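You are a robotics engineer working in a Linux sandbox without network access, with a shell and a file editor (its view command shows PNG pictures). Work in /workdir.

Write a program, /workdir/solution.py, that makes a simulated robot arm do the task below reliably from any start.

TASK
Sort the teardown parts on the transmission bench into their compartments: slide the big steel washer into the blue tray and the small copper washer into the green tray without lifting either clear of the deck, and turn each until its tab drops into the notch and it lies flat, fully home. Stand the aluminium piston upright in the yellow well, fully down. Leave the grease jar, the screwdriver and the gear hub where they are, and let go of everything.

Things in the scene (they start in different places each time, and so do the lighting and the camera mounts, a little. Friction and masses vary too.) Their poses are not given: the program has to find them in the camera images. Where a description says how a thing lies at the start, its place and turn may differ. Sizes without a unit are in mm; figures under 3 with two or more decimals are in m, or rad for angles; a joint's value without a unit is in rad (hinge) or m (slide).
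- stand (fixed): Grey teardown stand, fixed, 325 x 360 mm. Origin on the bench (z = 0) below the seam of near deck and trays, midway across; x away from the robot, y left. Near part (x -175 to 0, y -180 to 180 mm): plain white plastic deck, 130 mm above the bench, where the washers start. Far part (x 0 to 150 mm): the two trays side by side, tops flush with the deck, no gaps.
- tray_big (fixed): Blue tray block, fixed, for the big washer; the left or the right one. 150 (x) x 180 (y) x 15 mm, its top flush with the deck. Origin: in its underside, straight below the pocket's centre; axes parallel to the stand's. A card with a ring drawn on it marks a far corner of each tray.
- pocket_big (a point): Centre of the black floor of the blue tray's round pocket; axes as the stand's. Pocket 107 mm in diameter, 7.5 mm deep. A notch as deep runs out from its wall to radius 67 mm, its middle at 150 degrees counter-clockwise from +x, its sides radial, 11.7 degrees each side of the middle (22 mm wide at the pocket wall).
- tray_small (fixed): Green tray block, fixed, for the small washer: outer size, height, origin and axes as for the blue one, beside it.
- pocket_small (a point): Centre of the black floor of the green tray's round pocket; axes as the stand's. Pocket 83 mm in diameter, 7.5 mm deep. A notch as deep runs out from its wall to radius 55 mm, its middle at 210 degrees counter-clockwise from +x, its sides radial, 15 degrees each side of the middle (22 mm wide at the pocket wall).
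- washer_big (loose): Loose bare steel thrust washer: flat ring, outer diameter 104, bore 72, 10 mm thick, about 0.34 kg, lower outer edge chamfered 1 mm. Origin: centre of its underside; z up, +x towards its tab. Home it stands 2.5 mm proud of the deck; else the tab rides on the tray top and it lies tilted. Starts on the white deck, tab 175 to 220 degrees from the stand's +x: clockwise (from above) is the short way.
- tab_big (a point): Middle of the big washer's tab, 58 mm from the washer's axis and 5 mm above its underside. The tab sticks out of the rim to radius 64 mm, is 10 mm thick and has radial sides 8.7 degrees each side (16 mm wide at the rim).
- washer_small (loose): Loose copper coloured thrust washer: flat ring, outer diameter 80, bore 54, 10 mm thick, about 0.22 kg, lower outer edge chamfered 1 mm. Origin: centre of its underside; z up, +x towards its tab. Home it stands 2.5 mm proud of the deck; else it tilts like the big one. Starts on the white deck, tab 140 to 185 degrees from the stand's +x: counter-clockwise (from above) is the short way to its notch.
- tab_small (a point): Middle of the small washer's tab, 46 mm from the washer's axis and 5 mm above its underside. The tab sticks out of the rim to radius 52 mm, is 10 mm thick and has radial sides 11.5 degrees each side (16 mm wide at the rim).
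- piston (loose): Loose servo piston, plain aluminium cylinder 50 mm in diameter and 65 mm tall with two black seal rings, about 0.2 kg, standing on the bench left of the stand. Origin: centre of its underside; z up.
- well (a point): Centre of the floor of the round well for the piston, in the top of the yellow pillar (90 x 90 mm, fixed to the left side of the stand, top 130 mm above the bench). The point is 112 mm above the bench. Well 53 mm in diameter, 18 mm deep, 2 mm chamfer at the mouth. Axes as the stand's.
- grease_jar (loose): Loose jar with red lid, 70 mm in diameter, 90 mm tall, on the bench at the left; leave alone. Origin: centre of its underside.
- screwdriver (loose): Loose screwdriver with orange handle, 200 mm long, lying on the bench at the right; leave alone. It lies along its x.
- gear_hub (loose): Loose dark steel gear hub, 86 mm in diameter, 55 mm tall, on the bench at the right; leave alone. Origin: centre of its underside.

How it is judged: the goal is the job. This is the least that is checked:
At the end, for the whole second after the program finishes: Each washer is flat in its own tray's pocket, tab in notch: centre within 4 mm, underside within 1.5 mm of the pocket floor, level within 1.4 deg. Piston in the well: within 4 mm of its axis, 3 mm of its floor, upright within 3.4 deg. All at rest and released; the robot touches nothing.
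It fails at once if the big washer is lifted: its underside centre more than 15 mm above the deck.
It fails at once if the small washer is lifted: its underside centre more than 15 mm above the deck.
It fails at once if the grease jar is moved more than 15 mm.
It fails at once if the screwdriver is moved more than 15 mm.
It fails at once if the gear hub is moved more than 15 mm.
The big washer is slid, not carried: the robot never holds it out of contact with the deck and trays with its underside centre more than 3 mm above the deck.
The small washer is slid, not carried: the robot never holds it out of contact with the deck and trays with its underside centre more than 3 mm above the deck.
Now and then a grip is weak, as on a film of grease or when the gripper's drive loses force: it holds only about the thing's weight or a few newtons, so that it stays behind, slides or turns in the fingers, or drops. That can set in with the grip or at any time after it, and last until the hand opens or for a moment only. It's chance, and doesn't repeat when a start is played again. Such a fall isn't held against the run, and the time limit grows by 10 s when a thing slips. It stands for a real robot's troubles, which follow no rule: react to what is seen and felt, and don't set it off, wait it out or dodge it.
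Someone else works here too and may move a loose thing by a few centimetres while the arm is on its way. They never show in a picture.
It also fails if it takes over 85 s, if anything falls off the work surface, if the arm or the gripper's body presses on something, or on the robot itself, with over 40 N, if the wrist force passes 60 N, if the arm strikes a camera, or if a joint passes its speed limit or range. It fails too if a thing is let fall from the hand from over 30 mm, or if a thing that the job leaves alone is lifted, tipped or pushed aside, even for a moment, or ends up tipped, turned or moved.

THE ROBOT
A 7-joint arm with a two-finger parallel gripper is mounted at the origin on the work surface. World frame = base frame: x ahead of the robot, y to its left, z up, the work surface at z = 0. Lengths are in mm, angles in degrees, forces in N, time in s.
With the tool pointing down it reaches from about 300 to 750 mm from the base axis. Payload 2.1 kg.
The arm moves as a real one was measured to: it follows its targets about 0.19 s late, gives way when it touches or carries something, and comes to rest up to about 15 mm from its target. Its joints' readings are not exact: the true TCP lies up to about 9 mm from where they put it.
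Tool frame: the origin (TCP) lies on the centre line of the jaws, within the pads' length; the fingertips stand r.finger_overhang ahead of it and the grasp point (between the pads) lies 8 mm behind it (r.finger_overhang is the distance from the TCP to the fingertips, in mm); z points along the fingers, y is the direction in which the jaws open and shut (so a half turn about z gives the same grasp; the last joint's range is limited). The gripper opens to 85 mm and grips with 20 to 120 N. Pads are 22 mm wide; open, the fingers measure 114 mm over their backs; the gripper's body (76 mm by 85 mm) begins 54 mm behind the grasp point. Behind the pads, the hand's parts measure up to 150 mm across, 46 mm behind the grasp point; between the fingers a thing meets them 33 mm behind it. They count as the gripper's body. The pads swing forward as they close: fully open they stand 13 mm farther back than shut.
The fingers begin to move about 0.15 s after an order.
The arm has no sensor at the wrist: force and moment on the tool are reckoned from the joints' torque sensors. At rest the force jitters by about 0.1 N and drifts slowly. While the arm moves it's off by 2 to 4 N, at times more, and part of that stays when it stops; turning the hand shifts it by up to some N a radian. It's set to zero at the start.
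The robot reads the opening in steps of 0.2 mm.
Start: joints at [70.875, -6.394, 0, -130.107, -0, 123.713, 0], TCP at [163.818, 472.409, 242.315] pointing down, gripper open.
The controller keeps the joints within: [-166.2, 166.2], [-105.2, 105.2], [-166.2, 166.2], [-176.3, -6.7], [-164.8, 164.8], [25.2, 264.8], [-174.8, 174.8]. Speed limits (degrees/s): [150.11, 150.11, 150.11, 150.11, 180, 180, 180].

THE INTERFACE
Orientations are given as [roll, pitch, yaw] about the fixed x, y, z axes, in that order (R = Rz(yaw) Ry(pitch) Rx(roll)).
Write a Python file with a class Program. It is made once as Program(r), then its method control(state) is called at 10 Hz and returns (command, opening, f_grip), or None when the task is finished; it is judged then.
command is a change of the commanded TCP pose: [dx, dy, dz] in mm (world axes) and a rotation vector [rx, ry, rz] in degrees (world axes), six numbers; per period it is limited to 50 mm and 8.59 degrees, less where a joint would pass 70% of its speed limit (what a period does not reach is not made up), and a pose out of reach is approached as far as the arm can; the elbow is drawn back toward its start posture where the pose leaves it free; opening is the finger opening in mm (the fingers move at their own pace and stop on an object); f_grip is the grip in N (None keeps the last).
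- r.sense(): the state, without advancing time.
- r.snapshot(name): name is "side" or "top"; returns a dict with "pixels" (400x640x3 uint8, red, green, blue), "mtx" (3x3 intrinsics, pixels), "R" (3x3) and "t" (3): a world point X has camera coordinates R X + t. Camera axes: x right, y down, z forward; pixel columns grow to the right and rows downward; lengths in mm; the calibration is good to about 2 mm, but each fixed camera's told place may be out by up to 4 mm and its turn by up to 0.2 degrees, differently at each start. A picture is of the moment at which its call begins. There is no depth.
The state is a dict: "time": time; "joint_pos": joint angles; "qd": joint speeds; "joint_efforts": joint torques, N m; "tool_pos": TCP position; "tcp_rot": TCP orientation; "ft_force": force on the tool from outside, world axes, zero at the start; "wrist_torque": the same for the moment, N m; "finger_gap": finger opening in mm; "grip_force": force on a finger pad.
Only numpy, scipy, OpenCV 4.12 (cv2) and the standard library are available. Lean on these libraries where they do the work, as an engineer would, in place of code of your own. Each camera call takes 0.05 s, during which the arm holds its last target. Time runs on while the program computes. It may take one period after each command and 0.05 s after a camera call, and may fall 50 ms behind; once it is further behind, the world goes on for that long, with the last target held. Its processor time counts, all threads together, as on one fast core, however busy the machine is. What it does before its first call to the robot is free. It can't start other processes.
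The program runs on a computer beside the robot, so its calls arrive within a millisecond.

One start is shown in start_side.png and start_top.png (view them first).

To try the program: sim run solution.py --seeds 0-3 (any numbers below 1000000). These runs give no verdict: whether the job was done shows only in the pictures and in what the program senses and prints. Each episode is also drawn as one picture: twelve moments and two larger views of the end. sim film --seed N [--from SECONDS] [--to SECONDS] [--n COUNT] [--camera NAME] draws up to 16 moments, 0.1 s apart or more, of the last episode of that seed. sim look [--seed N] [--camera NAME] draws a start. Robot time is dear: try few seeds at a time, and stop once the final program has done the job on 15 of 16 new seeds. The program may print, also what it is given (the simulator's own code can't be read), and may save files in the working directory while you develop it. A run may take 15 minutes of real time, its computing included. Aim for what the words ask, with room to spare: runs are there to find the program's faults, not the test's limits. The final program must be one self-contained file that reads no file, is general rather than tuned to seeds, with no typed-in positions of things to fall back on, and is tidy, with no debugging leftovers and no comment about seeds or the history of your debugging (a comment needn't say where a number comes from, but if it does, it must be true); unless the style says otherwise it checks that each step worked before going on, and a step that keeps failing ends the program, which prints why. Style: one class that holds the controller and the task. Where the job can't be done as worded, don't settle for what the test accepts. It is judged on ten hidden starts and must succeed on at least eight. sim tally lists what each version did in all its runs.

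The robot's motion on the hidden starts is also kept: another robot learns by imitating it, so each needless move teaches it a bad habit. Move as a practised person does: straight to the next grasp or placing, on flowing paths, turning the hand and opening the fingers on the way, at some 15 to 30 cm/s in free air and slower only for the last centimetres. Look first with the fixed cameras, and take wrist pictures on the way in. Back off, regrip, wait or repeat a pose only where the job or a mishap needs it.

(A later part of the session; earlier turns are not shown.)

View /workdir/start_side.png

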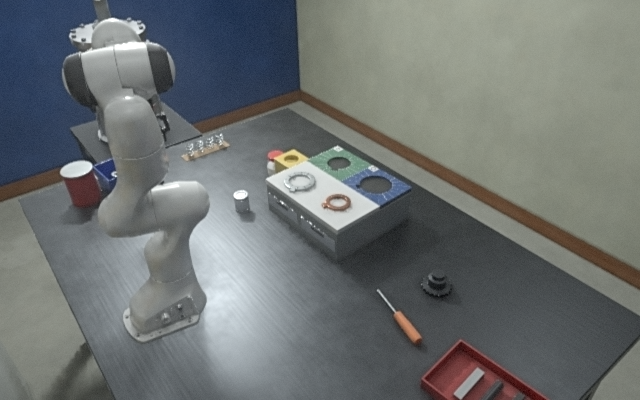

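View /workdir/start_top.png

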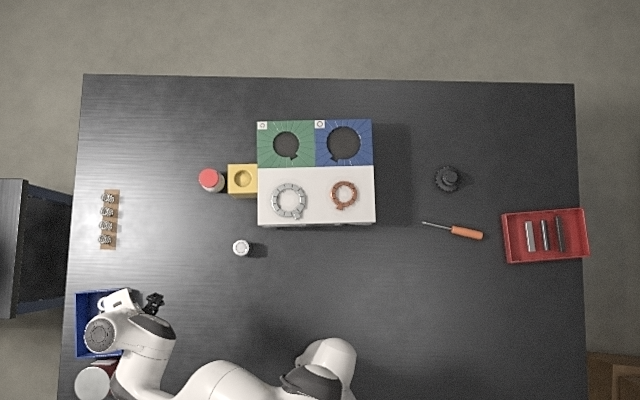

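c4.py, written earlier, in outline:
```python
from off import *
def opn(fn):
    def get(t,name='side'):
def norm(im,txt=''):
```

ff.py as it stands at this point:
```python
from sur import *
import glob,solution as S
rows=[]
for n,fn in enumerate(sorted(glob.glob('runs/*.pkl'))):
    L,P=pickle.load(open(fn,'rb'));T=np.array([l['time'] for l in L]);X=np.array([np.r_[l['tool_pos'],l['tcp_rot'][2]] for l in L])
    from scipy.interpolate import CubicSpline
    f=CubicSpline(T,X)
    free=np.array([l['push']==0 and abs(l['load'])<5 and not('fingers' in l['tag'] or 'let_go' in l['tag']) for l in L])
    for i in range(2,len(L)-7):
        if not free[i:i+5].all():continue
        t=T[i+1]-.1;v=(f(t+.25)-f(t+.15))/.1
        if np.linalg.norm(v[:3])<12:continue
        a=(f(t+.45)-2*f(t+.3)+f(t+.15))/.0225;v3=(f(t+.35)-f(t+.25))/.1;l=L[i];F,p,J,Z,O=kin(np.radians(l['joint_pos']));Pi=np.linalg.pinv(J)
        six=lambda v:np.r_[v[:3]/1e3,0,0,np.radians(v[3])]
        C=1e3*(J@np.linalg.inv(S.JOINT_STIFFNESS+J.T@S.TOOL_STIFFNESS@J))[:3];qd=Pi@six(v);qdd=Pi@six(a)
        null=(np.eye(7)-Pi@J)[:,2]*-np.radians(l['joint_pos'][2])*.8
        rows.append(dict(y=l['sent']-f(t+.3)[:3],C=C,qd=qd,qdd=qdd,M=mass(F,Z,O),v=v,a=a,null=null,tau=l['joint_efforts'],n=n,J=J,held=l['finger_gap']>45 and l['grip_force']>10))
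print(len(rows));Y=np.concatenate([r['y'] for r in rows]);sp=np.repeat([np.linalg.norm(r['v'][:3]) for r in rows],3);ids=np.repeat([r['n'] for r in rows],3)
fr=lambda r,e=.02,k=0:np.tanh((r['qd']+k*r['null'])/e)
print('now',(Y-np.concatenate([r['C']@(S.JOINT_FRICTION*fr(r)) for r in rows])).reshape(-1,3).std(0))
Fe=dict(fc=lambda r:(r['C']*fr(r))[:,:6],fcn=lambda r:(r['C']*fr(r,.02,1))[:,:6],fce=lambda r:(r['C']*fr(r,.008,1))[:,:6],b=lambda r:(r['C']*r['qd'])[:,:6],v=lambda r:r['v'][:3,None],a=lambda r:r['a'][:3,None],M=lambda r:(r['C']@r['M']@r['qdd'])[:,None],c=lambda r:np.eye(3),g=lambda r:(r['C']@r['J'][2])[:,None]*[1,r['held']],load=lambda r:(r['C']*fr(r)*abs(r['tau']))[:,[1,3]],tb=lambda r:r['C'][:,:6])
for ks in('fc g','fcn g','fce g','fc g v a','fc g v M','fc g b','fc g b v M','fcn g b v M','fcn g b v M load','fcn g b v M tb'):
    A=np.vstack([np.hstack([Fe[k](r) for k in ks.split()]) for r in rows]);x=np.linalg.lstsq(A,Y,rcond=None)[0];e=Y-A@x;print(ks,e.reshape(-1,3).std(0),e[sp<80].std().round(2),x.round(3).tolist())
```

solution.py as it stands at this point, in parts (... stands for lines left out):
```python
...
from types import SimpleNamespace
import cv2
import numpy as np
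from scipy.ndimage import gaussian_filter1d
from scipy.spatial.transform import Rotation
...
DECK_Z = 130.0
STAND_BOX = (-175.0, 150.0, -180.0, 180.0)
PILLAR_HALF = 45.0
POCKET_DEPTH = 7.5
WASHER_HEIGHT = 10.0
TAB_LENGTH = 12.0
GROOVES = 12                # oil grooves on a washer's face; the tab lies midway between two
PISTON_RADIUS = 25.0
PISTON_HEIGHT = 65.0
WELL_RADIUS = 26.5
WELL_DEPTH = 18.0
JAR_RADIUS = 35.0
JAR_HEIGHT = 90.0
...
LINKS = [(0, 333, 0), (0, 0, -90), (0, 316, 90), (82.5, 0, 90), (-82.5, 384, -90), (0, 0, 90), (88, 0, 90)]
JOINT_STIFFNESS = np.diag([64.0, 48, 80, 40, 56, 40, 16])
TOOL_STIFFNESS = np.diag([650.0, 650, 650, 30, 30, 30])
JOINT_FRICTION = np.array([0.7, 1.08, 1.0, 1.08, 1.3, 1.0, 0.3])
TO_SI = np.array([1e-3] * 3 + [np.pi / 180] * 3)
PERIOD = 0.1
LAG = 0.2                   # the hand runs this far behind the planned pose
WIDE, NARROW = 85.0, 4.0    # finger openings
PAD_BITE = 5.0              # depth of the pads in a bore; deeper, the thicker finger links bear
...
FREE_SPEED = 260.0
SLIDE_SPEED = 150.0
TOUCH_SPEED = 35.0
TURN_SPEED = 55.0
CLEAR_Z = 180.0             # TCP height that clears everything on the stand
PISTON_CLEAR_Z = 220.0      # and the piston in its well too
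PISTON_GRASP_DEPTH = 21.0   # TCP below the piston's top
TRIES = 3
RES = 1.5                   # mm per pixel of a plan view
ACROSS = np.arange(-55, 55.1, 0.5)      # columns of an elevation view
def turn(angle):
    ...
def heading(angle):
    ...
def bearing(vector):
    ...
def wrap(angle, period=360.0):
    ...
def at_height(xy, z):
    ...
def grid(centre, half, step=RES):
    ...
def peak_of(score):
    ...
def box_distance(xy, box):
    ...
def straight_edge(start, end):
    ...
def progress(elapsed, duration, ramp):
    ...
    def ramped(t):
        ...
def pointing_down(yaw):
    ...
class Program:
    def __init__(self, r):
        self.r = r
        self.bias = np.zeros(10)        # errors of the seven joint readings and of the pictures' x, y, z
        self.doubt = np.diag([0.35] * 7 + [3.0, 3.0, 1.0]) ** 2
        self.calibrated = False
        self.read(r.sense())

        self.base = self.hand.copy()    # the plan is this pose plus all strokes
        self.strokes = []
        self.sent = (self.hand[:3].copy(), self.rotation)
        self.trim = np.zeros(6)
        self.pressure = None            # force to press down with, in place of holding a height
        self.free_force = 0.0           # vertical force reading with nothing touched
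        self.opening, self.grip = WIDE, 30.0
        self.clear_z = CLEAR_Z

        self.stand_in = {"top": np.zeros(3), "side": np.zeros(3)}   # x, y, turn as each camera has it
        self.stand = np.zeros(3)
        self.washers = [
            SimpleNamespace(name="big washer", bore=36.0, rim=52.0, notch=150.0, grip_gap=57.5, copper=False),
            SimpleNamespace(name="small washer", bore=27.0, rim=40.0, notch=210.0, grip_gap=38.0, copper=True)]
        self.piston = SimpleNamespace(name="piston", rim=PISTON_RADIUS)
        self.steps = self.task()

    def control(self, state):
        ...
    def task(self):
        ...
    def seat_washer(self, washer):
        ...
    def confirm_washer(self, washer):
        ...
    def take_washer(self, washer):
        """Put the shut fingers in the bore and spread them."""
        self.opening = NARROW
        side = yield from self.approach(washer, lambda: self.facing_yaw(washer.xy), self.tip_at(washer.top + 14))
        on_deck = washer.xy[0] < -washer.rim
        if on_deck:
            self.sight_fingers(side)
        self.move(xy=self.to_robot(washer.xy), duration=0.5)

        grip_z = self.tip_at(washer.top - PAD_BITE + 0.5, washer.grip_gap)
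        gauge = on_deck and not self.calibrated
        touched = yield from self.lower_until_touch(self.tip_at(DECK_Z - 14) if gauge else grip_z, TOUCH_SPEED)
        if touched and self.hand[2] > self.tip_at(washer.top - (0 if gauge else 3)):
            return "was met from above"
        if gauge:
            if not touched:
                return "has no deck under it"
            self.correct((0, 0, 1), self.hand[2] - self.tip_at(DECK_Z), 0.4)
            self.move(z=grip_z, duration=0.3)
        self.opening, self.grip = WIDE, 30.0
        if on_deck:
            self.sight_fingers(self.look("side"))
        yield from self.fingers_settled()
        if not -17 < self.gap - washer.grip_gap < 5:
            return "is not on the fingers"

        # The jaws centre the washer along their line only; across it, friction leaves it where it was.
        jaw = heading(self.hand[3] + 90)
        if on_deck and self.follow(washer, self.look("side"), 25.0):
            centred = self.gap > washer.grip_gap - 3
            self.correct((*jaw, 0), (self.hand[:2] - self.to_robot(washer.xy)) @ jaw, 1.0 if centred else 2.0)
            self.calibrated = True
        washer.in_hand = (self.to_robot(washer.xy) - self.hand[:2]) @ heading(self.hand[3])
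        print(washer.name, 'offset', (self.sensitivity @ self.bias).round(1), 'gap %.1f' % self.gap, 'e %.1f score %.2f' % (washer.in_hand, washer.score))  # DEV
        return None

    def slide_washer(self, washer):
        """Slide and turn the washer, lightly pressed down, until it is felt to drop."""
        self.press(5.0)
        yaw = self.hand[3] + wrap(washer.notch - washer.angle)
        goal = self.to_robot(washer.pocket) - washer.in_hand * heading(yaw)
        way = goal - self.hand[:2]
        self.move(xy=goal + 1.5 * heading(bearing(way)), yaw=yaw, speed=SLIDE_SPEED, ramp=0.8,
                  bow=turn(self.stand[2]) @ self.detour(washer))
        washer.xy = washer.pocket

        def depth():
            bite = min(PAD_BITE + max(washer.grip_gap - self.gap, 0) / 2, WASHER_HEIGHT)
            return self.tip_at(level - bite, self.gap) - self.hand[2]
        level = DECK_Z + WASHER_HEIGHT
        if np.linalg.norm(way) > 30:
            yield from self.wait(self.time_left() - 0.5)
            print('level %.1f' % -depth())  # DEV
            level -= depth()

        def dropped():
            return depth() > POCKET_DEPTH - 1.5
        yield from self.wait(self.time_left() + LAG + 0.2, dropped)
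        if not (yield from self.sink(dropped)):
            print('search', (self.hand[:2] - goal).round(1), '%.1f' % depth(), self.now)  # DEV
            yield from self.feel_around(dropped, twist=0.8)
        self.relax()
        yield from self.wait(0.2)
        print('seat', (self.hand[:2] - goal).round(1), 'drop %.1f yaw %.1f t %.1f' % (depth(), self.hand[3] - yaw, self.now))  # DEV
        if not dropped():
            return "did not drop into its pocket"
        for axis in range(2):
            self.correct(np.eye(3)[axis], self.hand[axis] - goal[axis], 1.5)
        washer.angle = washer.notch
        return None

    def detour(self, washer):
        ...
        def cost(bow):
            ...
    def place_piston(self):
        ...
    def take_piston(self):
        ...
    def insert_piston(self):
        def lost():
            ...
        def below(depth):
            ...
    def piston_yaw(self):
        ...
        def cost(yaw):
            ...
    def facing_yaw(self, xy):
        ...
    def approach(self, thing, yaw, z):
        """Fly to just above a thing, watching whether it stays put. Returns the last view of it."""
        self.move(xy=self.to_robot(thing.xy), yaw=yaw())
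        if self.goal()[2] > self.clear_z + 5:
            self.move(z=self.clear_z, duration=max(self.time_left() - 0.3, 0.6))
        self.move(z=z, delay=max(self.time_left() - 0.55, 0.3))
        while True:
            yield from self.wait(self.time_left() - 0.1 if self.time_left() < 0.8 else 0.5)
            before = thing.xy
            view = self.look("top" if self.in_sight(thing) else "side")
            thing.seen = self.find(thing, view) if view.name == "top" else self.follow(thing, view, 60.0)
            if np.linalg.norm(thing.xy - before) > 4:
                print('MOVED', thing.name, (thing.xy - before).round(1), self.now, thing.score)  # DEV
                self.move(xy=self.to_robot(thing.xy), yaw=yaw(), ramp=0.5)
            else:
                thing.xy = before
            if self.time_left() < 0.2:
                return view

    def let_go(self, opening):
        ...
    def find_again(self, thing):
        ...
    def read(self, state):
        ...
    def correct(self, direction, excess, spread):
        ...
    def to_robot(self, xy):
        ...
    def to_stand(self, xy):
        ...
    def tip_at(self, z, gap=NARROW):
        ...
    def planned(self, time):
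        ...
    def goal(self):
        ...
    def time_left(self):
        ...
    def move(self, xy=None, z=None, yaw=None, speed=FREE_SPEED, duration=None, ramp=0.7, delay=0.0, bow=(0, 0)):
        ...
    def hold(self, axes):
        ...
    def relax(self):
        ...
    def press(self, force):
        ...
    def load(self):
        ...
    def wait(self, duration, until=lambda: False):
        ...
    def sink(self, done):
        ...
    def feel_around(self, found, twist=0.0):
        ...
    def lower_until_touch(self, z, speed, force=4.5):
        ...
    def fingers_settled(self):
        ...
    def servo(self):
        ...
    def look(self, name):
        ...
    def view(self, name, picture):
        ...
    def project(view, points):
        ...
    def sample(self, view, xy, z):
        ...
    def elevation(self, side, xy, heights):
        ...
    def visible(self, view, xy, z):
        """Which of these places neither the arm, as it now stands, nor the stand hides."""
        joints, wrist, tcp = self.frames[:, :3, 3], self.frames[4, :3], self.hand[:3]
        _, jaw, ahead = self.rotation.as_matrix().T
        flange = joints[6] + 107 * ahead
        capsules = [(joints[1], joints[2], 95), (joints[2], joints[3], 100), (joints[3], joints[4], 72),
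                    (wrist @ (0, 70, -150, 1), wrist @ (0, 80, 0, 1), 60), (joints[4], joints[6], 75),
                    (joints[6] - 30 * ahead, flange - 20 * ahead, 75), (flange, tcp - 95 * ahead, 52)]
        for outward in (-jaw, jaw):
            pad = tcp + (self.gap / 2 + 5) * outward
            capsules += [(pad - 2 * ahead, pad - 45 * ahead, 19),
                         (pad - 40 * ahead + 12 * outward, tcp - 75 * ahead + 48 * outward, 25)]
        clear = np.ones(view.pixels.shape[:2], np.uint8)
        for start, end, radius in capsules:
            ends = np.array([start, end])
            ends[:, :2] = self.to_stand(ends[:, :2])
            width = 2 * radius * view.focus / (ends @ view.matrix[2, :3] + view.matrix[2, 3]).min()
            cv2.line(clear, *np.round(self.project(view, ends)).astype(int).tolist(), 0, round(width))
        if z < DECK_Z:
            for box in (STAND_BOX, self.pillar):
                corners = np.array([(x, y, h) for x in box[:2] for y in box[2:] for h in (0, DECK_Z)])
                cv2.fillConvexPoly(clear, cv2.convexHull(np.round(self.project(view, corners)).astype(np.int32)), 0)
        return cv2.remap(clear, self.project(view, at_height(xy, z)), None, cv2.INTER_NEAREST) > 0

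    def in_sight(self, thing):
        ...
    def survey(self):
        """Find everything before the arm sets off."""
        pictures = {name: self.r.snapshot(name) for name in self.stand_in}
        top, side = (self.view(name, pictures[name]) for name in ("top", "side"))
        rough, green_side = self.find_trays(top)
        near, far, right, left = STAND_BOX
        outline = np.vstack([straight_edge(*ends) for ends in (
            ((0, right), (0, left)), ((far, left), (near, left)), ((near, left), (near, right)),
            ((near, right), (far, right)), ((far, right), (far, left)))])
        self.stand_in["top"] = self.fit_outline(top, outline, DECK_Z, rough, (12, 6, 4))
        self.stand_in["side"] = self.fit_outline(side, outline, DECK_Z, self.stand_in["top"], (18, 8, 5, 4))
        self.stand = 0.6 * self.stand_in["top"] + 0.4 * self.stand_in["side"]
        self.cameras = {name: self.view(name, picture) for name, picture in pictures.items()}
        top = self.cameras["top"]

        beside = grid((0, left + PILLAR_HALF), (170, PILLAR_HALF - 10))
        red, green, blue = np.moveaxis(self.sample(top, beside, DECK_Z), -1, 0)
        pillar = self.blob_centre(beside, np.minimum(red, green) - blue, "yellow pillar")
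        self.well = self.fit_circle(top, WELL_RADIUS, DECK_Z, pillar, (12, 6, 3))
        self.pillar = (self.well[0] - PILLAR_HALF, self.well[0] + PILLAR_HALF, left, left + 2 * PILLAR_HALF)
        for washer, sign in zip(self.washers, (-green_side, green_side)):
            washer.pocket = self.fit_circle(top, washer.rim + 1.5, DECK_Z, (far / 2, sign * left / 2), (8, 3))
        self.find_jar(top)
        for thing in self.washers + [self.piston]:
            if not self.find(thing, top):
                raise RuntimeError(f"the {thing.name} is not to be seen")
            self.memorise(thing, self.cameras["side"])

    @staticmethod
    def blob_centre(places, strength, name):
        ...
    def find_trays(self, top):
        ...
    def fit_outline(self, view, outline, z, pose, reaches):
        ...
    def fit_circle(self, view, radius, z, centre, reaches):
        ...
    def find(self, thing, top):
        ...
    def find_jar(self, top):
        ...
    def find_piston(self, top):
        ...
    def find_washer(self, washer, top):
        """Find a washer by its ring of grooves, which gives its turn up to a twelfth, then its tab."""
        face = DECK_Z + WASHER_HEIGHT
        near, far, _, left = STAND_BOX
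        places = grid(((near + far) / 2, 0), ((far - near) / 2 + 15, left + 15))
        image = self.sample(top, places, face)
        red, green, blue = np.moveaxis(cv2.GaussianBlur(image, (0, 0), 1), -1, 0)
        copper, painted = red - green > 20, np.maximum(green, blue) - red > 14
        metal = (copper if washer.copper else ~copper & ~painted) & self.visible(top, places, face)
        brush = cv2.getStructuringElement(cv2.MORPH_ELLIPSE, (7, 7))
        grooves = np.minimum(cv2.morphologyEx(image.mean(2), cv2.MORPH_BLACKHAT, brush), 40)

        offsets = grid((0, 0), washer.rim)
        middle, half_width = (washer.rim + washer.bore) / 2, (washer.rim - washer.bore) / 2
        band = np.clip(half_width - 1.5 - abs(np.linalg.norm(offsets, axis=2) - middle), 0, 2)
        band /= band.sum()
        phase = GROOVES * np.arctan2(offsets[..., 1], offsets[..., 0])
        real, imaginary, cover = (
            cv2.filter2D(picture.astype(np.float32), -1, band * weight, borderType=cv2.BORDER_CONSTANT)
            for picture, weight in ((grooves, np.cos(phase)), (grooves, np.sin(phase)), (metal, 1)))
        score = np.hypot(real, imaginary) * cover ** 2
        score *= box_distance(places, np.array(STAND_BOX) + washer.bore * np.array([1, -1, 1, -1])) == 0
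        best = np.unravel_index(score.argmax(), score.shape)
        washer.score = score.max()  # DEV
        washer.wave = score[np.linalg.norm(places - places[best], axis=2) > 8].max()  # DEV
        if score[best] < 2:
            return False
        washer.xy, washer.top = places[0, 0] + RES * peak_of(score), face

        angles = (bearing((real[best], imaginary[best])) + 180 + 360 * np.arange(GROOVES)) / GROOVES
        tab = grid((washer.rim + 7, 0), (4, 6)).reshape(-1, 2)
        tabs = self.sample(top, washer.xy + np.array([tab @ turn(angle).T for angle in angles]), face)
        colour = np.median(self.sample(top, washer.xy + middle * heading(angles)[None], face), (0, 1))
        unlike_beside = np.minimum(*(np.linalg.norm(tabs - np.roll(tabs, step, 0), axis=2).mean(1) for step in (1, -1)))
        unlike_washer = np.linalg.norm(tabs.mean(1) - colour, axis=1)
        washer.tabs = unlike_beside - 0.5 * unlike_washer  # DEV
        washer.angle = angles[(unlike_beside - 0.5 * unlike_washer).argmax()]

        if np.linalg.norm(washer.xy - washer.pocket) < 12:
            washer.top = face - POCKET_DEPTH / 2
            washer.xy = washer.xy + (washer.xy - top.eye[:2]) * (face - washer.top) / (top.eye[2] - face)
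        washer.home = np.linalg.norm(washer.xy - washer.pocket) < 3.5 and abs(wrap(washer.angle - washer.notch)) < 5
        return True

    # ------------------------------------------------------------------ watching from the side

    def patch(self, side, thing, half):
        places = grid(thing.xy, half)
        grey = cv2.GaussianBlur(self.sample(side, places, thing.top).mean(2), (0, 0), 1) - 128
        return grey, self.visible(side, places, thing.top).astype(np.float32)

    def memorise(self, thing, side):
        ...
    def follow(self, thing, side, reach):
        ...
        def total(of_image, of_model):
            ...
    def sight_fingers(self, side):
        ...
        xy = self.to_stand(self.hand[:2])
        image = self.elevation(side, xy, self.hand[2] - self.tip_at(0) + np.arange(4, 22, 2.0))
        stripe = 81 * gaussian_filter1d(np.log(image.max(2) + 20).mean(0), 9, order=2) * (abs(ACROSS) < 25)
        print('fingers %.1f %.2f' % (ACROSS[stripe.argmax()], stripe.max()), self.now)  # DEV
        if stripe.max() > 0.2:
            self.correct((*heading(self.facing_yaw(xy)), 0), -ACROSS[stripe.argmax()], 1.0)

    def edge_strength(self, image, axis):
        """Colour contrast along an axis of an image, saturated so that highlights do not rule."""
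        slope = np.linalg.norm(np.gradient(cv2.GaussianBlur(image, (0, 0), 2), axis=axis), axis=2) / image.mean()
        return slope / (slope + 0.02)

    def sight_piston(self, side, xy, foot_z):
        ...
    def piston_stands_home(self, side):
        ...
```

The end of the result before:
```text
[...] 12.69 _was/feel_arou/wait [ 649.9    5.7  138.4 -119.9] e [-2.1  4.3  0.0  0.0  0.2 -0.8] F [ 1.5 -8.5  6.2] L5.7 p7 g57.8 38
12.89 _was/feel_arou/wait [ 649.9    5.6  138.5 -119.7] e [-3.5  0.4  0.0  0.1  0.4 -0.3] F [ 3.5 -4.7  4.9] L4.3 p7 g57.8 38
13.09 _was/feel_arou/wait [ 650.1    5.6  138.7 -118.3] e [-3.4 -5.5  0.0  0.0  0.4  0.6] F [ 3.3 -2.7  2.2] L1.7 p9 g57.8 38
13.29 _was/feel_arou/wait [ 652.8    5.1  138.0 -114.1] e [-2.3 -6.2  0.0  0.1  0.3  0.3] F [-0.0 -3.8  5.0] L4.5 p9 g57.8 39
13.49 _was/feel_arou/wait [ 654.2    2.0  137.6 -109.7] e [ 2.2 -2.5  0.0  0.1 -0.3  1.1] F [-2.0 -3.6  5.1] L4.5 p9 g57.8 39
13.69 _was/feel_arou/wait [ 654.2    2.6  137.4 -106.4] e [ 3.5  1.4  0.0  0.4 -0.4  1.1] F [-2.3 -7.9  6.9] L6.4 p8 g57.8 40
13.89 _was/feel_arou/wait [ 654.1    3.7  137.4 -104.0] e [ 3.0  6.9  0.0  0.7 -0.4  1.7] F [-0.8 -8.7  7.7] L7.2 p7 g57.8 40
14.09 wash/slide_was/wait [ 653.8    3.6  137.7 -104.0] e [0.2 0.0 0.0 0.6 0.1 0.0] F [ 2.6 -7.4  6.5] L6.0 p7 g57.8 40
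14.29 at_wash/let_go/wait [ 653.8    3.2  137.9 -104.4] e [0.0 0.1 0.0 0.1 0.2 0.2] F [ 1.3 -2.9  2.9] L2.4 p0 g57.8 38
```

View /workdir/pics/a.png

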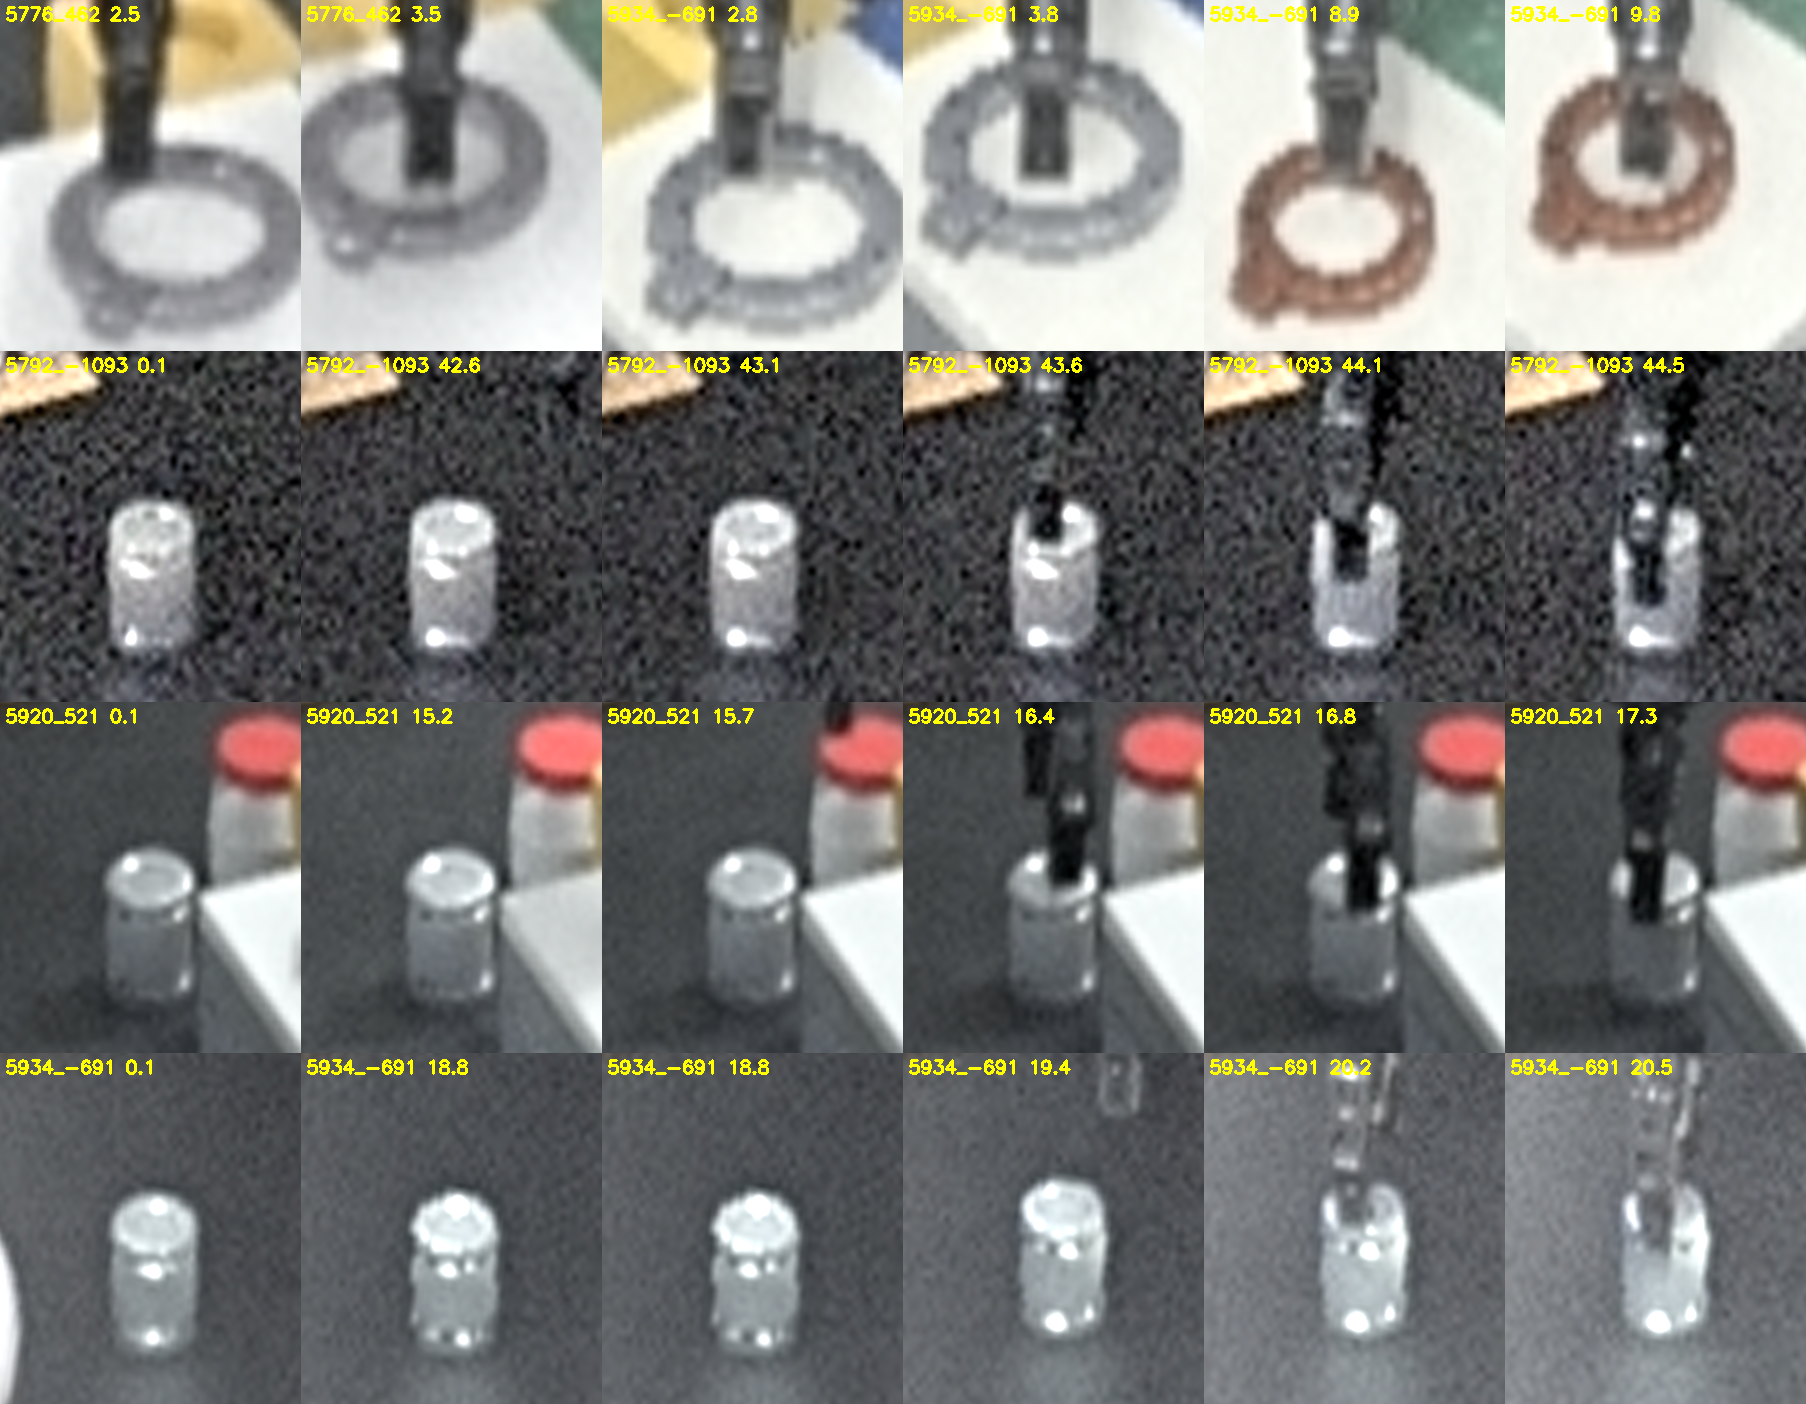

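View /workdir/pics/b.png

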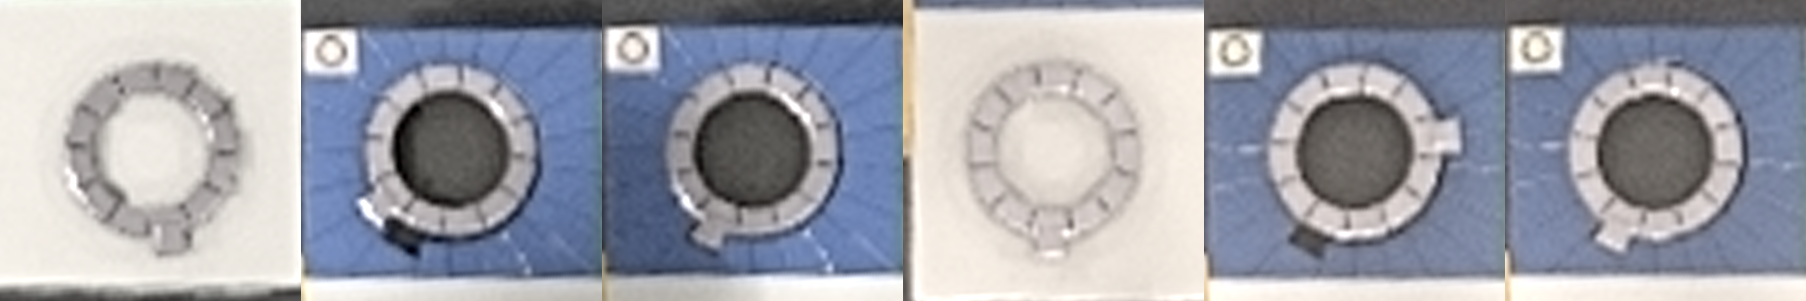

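```bash
cd /workdir; python3 - <<'E'
s=open('solution.py').read()
a=s.index("    def patch(self");b=s.index("    def edge_strength")
s=s[:a]+'''    def patch(self, side, thing, margin):
        """Grey plan view about a thing, what is visible in it, and where the thing's picture lies."""
        foot = (side.eye[:2] - thing.xy) * thing.height / (side.eye[2] - thing.top + thing.height)
        offsets = grid((0, 0), thing.rim + 8 + 0.8 * thing.height + margin) + foot / 2
        places = thing.xy + offsets
        grey = cv2.GaussianBlur(self.sample(side, places, thing.top).mean(2), (0, 0), 1) - 128
        on_axis = np.clip(offsets @ foot / (foot @ foot), 0, 1)[..., None] * foot
        outline = np.linalg.norm(offsets - on_axis, axis=2) < thing.rim + 8
        return grey, self.visible(side, places, thing.top).astype(np.float32), outline

    def memorise(self, thing, side):
        grey, visible, outline = self.patch(side, thing, 0)
        thing.looks = grey, visible * outline, outline.sum()

    def follow(self, thing, side, reach, doubt=0.0):
        """Find a thing again by how it looked before, correlating only what nothing hides.

        It counts as moved only if the new place matches better than the old by more than the doubt.
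        """
        model, model_mask, area = thing.looks
        image, mask, _ = self.patch(side, thing, reach)

        def total(of_image, of_model):
            return cv2.matchTemplate(mask * of_image, model_mask * of_model, cv2.TM_CCORR)
        count = np.maximum(total(1, 1), 1)
        image_mean, model_mean = total(image, 1) / count, total(1, model) / count
        covariance = total(image, model) / count - image_mean * model_mean
        image_variance = total(image ** 2, 1) / count - image_mean ** 2
        model_variance = total(1, model ** 2) / count - model_mean ** 2
        score = covariance / np.sqrt(np.maximum(image_variance, 9) * np.maximum(model_variance, 9))
        middle = len(score) // 2
        unmoved = score[middle - 2:middle + 3, middle - 2:middle + 3].max()
        score *= count > 0.3 * area
        thing.score = score.max()  # DEV
        thing.dbg = (unmoved, count[middle, middle] / area, RES * (peak_of(score) - middle))  # DEV
        if score.max() < 0.75 or count[middle, middle] < 0.25 * area:
            return False
        if score.max() >= unmoved + doubt:
            thing.xy = thing.xy + RES * (peak_of(score) - middle)
        return True

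    def sight_fingers(self, side, spread):
        """Correct the hand's place across the line of sight from the dark stripe of the shut fingertips."""
        xy = self.to_stand(self.hand[:2])
        light = self.elevation(side, xy, self.hand[2] - self.tip_at(0) + np.arange(1, 10, 1.0)).max(2).mean(0)
        stripe = 64 * gaussian_filter1d(np.log(light / light.max() + 0.2), 8, order=2) * (abs(ACROSS) < 20)
        print('fingers %.1f %.2f' % (ACROSS[stripe.argmax()], stripe.max()), self.now)  # DEV
        if stripe.max() > 0.12:
            self.correct((*heading(self.facing_yaw(xy)), 0), -ACROSS[stripe.argmax()], spread)

'''+s[b:]
s=s.replace("self.follow(thing, view, 60.0)","self.follow(thing, view, 60.0, 0.08)").replace("thing.xy - before) > 4","thing.xy - before) > 6")
s=s.replace('''        if on_deck:
            self.sight_fingers(side)
''','''        gauge = on_deck and not self.calibrated
        if gauge:
            self.sight_fingers(side, 3.0)
''').replace('''        gauge = on_deck and not self.calibrated
        touched''','''        touched''').replace('self.sight_fingers(self.look("side"))','self.sight_fingers(self.look("side"), 0.8)')
s=s.replace("follow(washer, self.look(\"side\"), 25.0)","follow(washer, self.look(\"side\"), 24.0)")
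s=s.replace('''            SimpleNamespace(name="big washer", bore=36.0, rim=52.0, notch=150.0, grip_gap=57.5, copper=False),
            SimpleNamespace(name="small washer", bore=27.0, rim=40.0, notch=210.0, grip_gap=38.0, copper=True)]
        self.piston = SimpleNamespace(name="piston", rim=PISTON_RADIUS)''','''            SimpleNamespace(name="big washer", bore=36.0, rim=52.0, height=WASHER_HEIGHT, copper=False,
                            notch=150.0, grip_gap=57.5, tab_range=(165, 230)),
            SimpleNamespace(name="small washer", bore=27.0, rim=40.0, height=WASHER_HEIGHT, copper=True,
                            notch=210.0, grip_gap=38.0, tab_range=(130, 195))]
        self.piston = SimpleNamespace(name="piston", rim=PISTON_RADIUS, height=PISTON_HEIGHT)''')
s=s.replace('''        washer.tabs = unlike_beside - 0.5 * unlike_washer  # DEV
        washer.angle = angles[(unlike_beside - 0.5 * unlike_washer).argmax()]
''','''        low, high = washer.tab_range
        expected = abs(wrap(angles - (low + high) / 2)) < (high - low) / 2
        washer.tabs = unlike_beside - 0.5 * unlike_washer  # DEV
        washer.angle = angles[(unlike_beside - 0.5 * unlike_washer + 100 * expected).argmax()]
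''')
s=s.replace('''            if not self.find(thing, top):
                raise RuntimeError(f"the {thing.name} is not to be seen")
            self.memorise(thing, self.cameras["side"])
''','''            if not self.find(thing, top):
                raise RuntimeError(f"the {thing.name} is not to be seen")
            self.memorise(thing, self.cameras["side"])
        for washer in self.washers:
            washer.tab_range = (washer.angle - 14, washer.angle + 14)
''')
s=s.replace('''        self.press(5.0)
        yaw = self.hand[3]''','''        self.press(5.0)
        washer.tab_range = (0, 0)
        yaw = self.hand[3]''')
s=s.replace("(pad - 2 * ahead, pad - 45 * ahead, 19)","(pad - 2 * ahead, pad - 45 * ahead, 17)")
open('solution.py','w').write(s)
E
cat > t2.py <<'E'
from c4 import *
import io,contextlib
for fn in sorted(glob.glob('runs/*.pkl')):
    fn=fn[5:-4];L,P,p,get=opn(fn);print('==',fn);T=np.array([l['time'] for l in L]);n=0
    x0=p.piston.xy.copy();done=False
    for name,st,c in P[2:-2]:
        i=abs(T-st['time']).argmin();l=L[i];tag=l['tag'];prev=L[i-1]['tag']
        if name!='side':continue
        p.read(st);p.bias[:]=0;p.bias[7:]=st['tool_pos']-l['hand'][:3];p.read(st);v=p.view('side',c)
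        if 'take_wash' in prev and st['finger_gap']<6 and st['tool_pos'][2]<176 and p.to_stand(p.hand[:2])[0]<-40:
            p.bias[:]=0;p.read(st);print('   z%.0f'%p.hand[2],end=' ');p.sight_fingers(v,1e9)
        if 'take_pist/approach' in prev and not done:
            ok=p.follow(p.piston,v,60.,.08);print('   piston %.1f'%st['time'],'dist %.0f'%np.linalg.norm(p.hand[:3]-np.r_[p.to_robot(x0),0]),ok,'best %.2f unmoved %.2f vis %.2f'%(p.piston.score,*p.piston.dbg[:2]),p.piston.dbg[2],'=>',p.piston.xy-x0)
            done='approach' not in tag
E
python3 t2.py; python3 ff.py
```

```text
== 5548_602
   z169 fingers -10.5 0.34 2.95
   z140 fingers -8.0 0.31 4.0
   z172 fingers -9.0 0.32 9.1
   z145 fingers -6.0 0.27 10.05
   piston 14.4 dist 226 False best -0.00 unmoved 0.97 vis 0.08 [-58.5 -58.5] => [0.0 0.0]
   piston 14.9 dist 179 False best 0.00 unmoved 0.97 vis 0.08 [-58.5 -58.5] => [0.0 0.0]
   piston 15.6 dist 80 False best 0.00 unmoved 1.00 vis 0.01 [-58.5 -58.5] => [0.0 0.0]
== 5687_-729
   z166 fingers -5.0 0.27 3.3417
   z140 fingers -6.0 0.29 4.4917
   z175 fingers -5.5 0.26 29.7917
   z172 fingers -3.5 0.32 29.9417
   z144 fingers -4.0 0.35 30.8917
   piston 36.4 dist 252 True best 1.00 unmoved 1.00 vis 0.43 [-0.1 -0.1] => [0.0 0.0]
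   piston 36.9 dist 188 True best 1.00 unmoved 1.00 vis 0.43 [-0.1 -0.1] => [0.0 0.0]
   piston 37.5 dist 116 True best 0.99 unmoved 0.99 vis 0.43 [-0.0 -0.4] => [0.0 0.0]
   piston 37.6 dist 90 True best 0.99 unmoved 0.99 vis 0.37 [-0.1 -0.5] => [0.0 0.0]
== 5776_462
   z169 fingers -13.5 0.18 2.475
   z140 fingers -5.0 0.20 3.525
   z168 fingers -10.0 0.11 9.475
   z144 fingers -1.0 0.16 10.425
   piston 17.7 dist 237 True best 0.99 unmoved 0.99 vis 0.67 [ 0.0 -0.2] => [0.0 0.0]
   piston 18.2 dist 180 True best 0.99 unmoved 0.99 vis 0.67 [ 0.1 -0.2] => [0.0 0.0]
   piston 18.9 dist 86 True best 0.95 unmoved 0.95 vis 0.50 [-0.8  0.6] => [0.0 0.0]
== 5792_-1093
   z170 fingers -3.5 0.30 2.8583
   z140 fingers -1.0 0.29 3.9083
   z169 fingers -3.0 0.33 35.6083
   z145 fingers -0.5 0.22 36.5583
   piston 42.6 dist 209 True best 0.96 unmoved 0.96 vis 1.00 [0.0 0.3] => [0.0 0.0]
   piston 43.1 dist 161 True best 0.96 unmoved 0.96 vis 1.00 [0.2 0.1] => [0.0 0.0]
   piston 43.6 dist 84 True best 0.94 unmoved 0.94 vis 0.70 [ 0.2 -0.1] => [0.0 0.0]
   piston 44.1 dist 79 True best 0.93 unmoved 0.93 vis 0.53 [0.0 0.2] => [0.0 0.0]
   piston 44.5 dist 93 True best 0.92 unmoved 0.92 vis 0.40 [-0.2 -0.2] => [0.0 0.0]
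   piston 44.8 dist 105 True best 0.89 unmoved 0.91 vis 0.28 [-0.8 -3.7] => [0.0 0.0]
   piston 45.4 dist 137 False best 0.45 unmoved 0.88 vis 0.14 [-14.4 -39.7] => [0.0 0.0]
== 5909_-1437
   z171 fingers -4.5 0.30 2.95
   z140 fingers -3.5 0.36 4.1
   z169 fingers -3.5 0.30 9.9
   z144 fingers 0.0 0.33 10.85
   piston 16.2 dist 243 True best 0.99 unmoved 0.99 vis 1.00 [-0.1  0.1] => [0.0 0.0]
   piston 16.8 dist 186 True best 1.00 unmoved 1.00 vis 1.00 [ 0.0 -0.2] => [0.0 0.0]
   piston 17.4 dist 125 True best 1.00 unmoved 1.00 vis 1.00 [-0.0 -0.2] => [0.0 0.0]
   piston 17.6 dist 84 True best 1.00 unmoved 1.00 vis 0.90 [-0.1 -0.1] => [0.0 0.0]
== 5920_521
   z171 fingers -11.5 0.24 2.475
   z140 fingers -5.5 0.24 3.525
   z169 fingers -6.5 0.19 9.375
   z144 fingers -11.5 0.19 10.325
   piston 15.2 dist 250 True best 1.00 unmoved 1.00 vis 0.92 [-0.0 -0.0] => [0.0 0.0]
   piston 15.7 dist 184 True best 1.00 unmoved 1.00 vis 0.92 [0.0 0.0] => [0.0 0.0]
   piston 16.3 dist 117 True best 1.00 unmoved 1.00 vis 0.83 [0.0 0.0] => [0.0 0.0]
   piston 16.4 dist 90 True best 0.99 unmoved 0.99 vis 0.67 [ 0.1 -0.2] => [0.0 0.0]
   piston 16.8 dist 76 True best 0.98 unmoved 0.98 vis 0.56 [ 0.2 -0.4] => [0.0 0.0]
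   piston 17.3 dist 78 True best 0.99 unmoved 0.99 vis 0.48 [ 0.1 -0.2] => [0.0 0.0]
   piston 17.7 dist 91 True best 0.99 unmoved 0.99 vis 0.31 [ 0.1 -0.7] => [0.0 0.0]
== 5934_-691
   z170 fingers -3.5 0.17 2.7583
   z140 fingers 2.0 0.19 3.8083
   z167 fingers 12.5 0.12 8.9083
   z144 fingers 0.0 0.15 9.8583
   piston 18.8 dist 265 True best 0.94 unmoved 0.94 vis 1.00 [-0.1  0.3] => [0.0 0.0]
   piston 19.4 dist 191 True best 0.90 unmoved 0.74 vis 1.00 [ 9.5 10.1] => [ 9.5 10.1]
   piston 19.9 dist 131 True best 0.89 unmoved 0.89 vis 0.99 [ 0.0 -0.1] => [ 9.5 10.1]
   piston 20.2 dist 86 True best 0.86 unmoved 0.86 vis 0.69 [-0.9 -0.6] => [ 9.5 10.1]
   piston 20.5 dist 76 True best 0.87 unmoved 0.87 vis 0.61 [-1.3 -0.5] => [ 9.5 10.1]
== 5978_-771
   z167 fingers -3.5 0.25 2.8583
   z140 fingers 2.5 0.15 4.0083
   z171 fingers -5.5 0.17 9.7583
   z145 fingers 0.5 0.25 10.7083
   piston 16.1 dist 215 True best 0.99 unmoved 0.99 vis 1.00 [-0.1  0.1] => [0.0 0.0]
   piston 16.7 dist 170 True best 0.98 unmoved 0.67 vis 1.00 [17.5 -5.9] => [17.5 -5.9]
   piston 17.1 dist 98 True best 0.95 unmoved 0.95 vis 0.77 [0.1 0.7] => [17.5 -5.9]
== 6149_-664
   z165 fingers -1.5 0.22 3.45
   z141 fingers -5.5 0.27 4.5
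   z168 fingers -3.0 0.37 9.6
   z144 fingers 1.0 0.26 10.55
   piston 15.7 dist 201 True best 0.98 unmoved 0.58 vis 1.00 [-12.2  21.7] => [-12.2  21.7]
   piston 16.2 dist 171 True best 0.98 unmoved 0.98 vis 1.00 [-0.3  0.7] => [-12.2  21.7]
   piston 16.6 dist 93 True best 0.97 unmoved 0.97 vis 0.74 [-0.3  0.7] => [-12.2  21.7]
1278
now [4.22 4.22 2.56]
fc g [3.32 2.82 2.47] 2.34 [-1.567, 2.014, -0.575, 1.447, 2.557, 0.79, 3.01, 2.167]
fcn g [3.34 2.87 2.46] 2.33 [-1.376, 2.03, -0.986, 1.443, 2.142, 0.793, 2.987, 2.167]
fce g [3.43 2.91 2.49] 2.46 [-1.317, 1.997, -0.925, 1.312, 1.862, 0.707, 2.937, 2.245]
fc g v a [3.14 2.84 2.08] 2.28 [-1.54, 2.06, -0.273, 1.578, 2.087, 1.004, 3.32, 2.018, 0.001, 0.004]
fc g v M [3.15 2.82 2.03] 2.28 [-1.585, 2.079, -0.297, 1.537, 2.114, 0.996, 3.269, 2.061, 0.001, 0.7]
fc g b [2.37 2.42 2.42] 2.2 [0.185, 1.311, -0.655, 0.13, 2.748, 1.339, 3.431, 1.661, -13.412, 2.612, 7.867, 6.125, 16.195, -1.196]
fc g b v M [1.82 2.06 1.83] 1.99 [0.219, 1.152, 0.212, 0.71, 3.7, 1.448, 3.54, 2.122, 8.299, 7.389, 16.052, 10.479, -23.333, 6.535, -0.041, 0.598]
fcn g b v M [1.84 2.11 1.83] 2.03 [0.271, 1.194, 0.137, 0.706, 2.4, 1.449, 3.538, 2.12, 7.677, 7.279, 18.22, 10.504, -10.752, 6.543, -0.041, 0.603]
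fcn g b v M load [1.84 2.07 1.73] 2.0 [0.331, -0.076, 0.212, 0.805, 2.532, 1.453, 3.308, 2.239, 8.927, 7.313, 18.982, 10.498, -12.874, 6.759, -0.044, 0.586, 0.039, -0.001]
fcn g b v M tb [1.84 2.07 1.75] 1.99 [0.43, 1.169, 0.277, 0.677, 2.292, 0.997, 8.215, 2.01, 6.857, 6.917, 17.889, 10.757, -10.365, 7.995, -0.041, 0.582, -0.41, 3.441, 1.822, -1.711, -1.554, -1.433]
```

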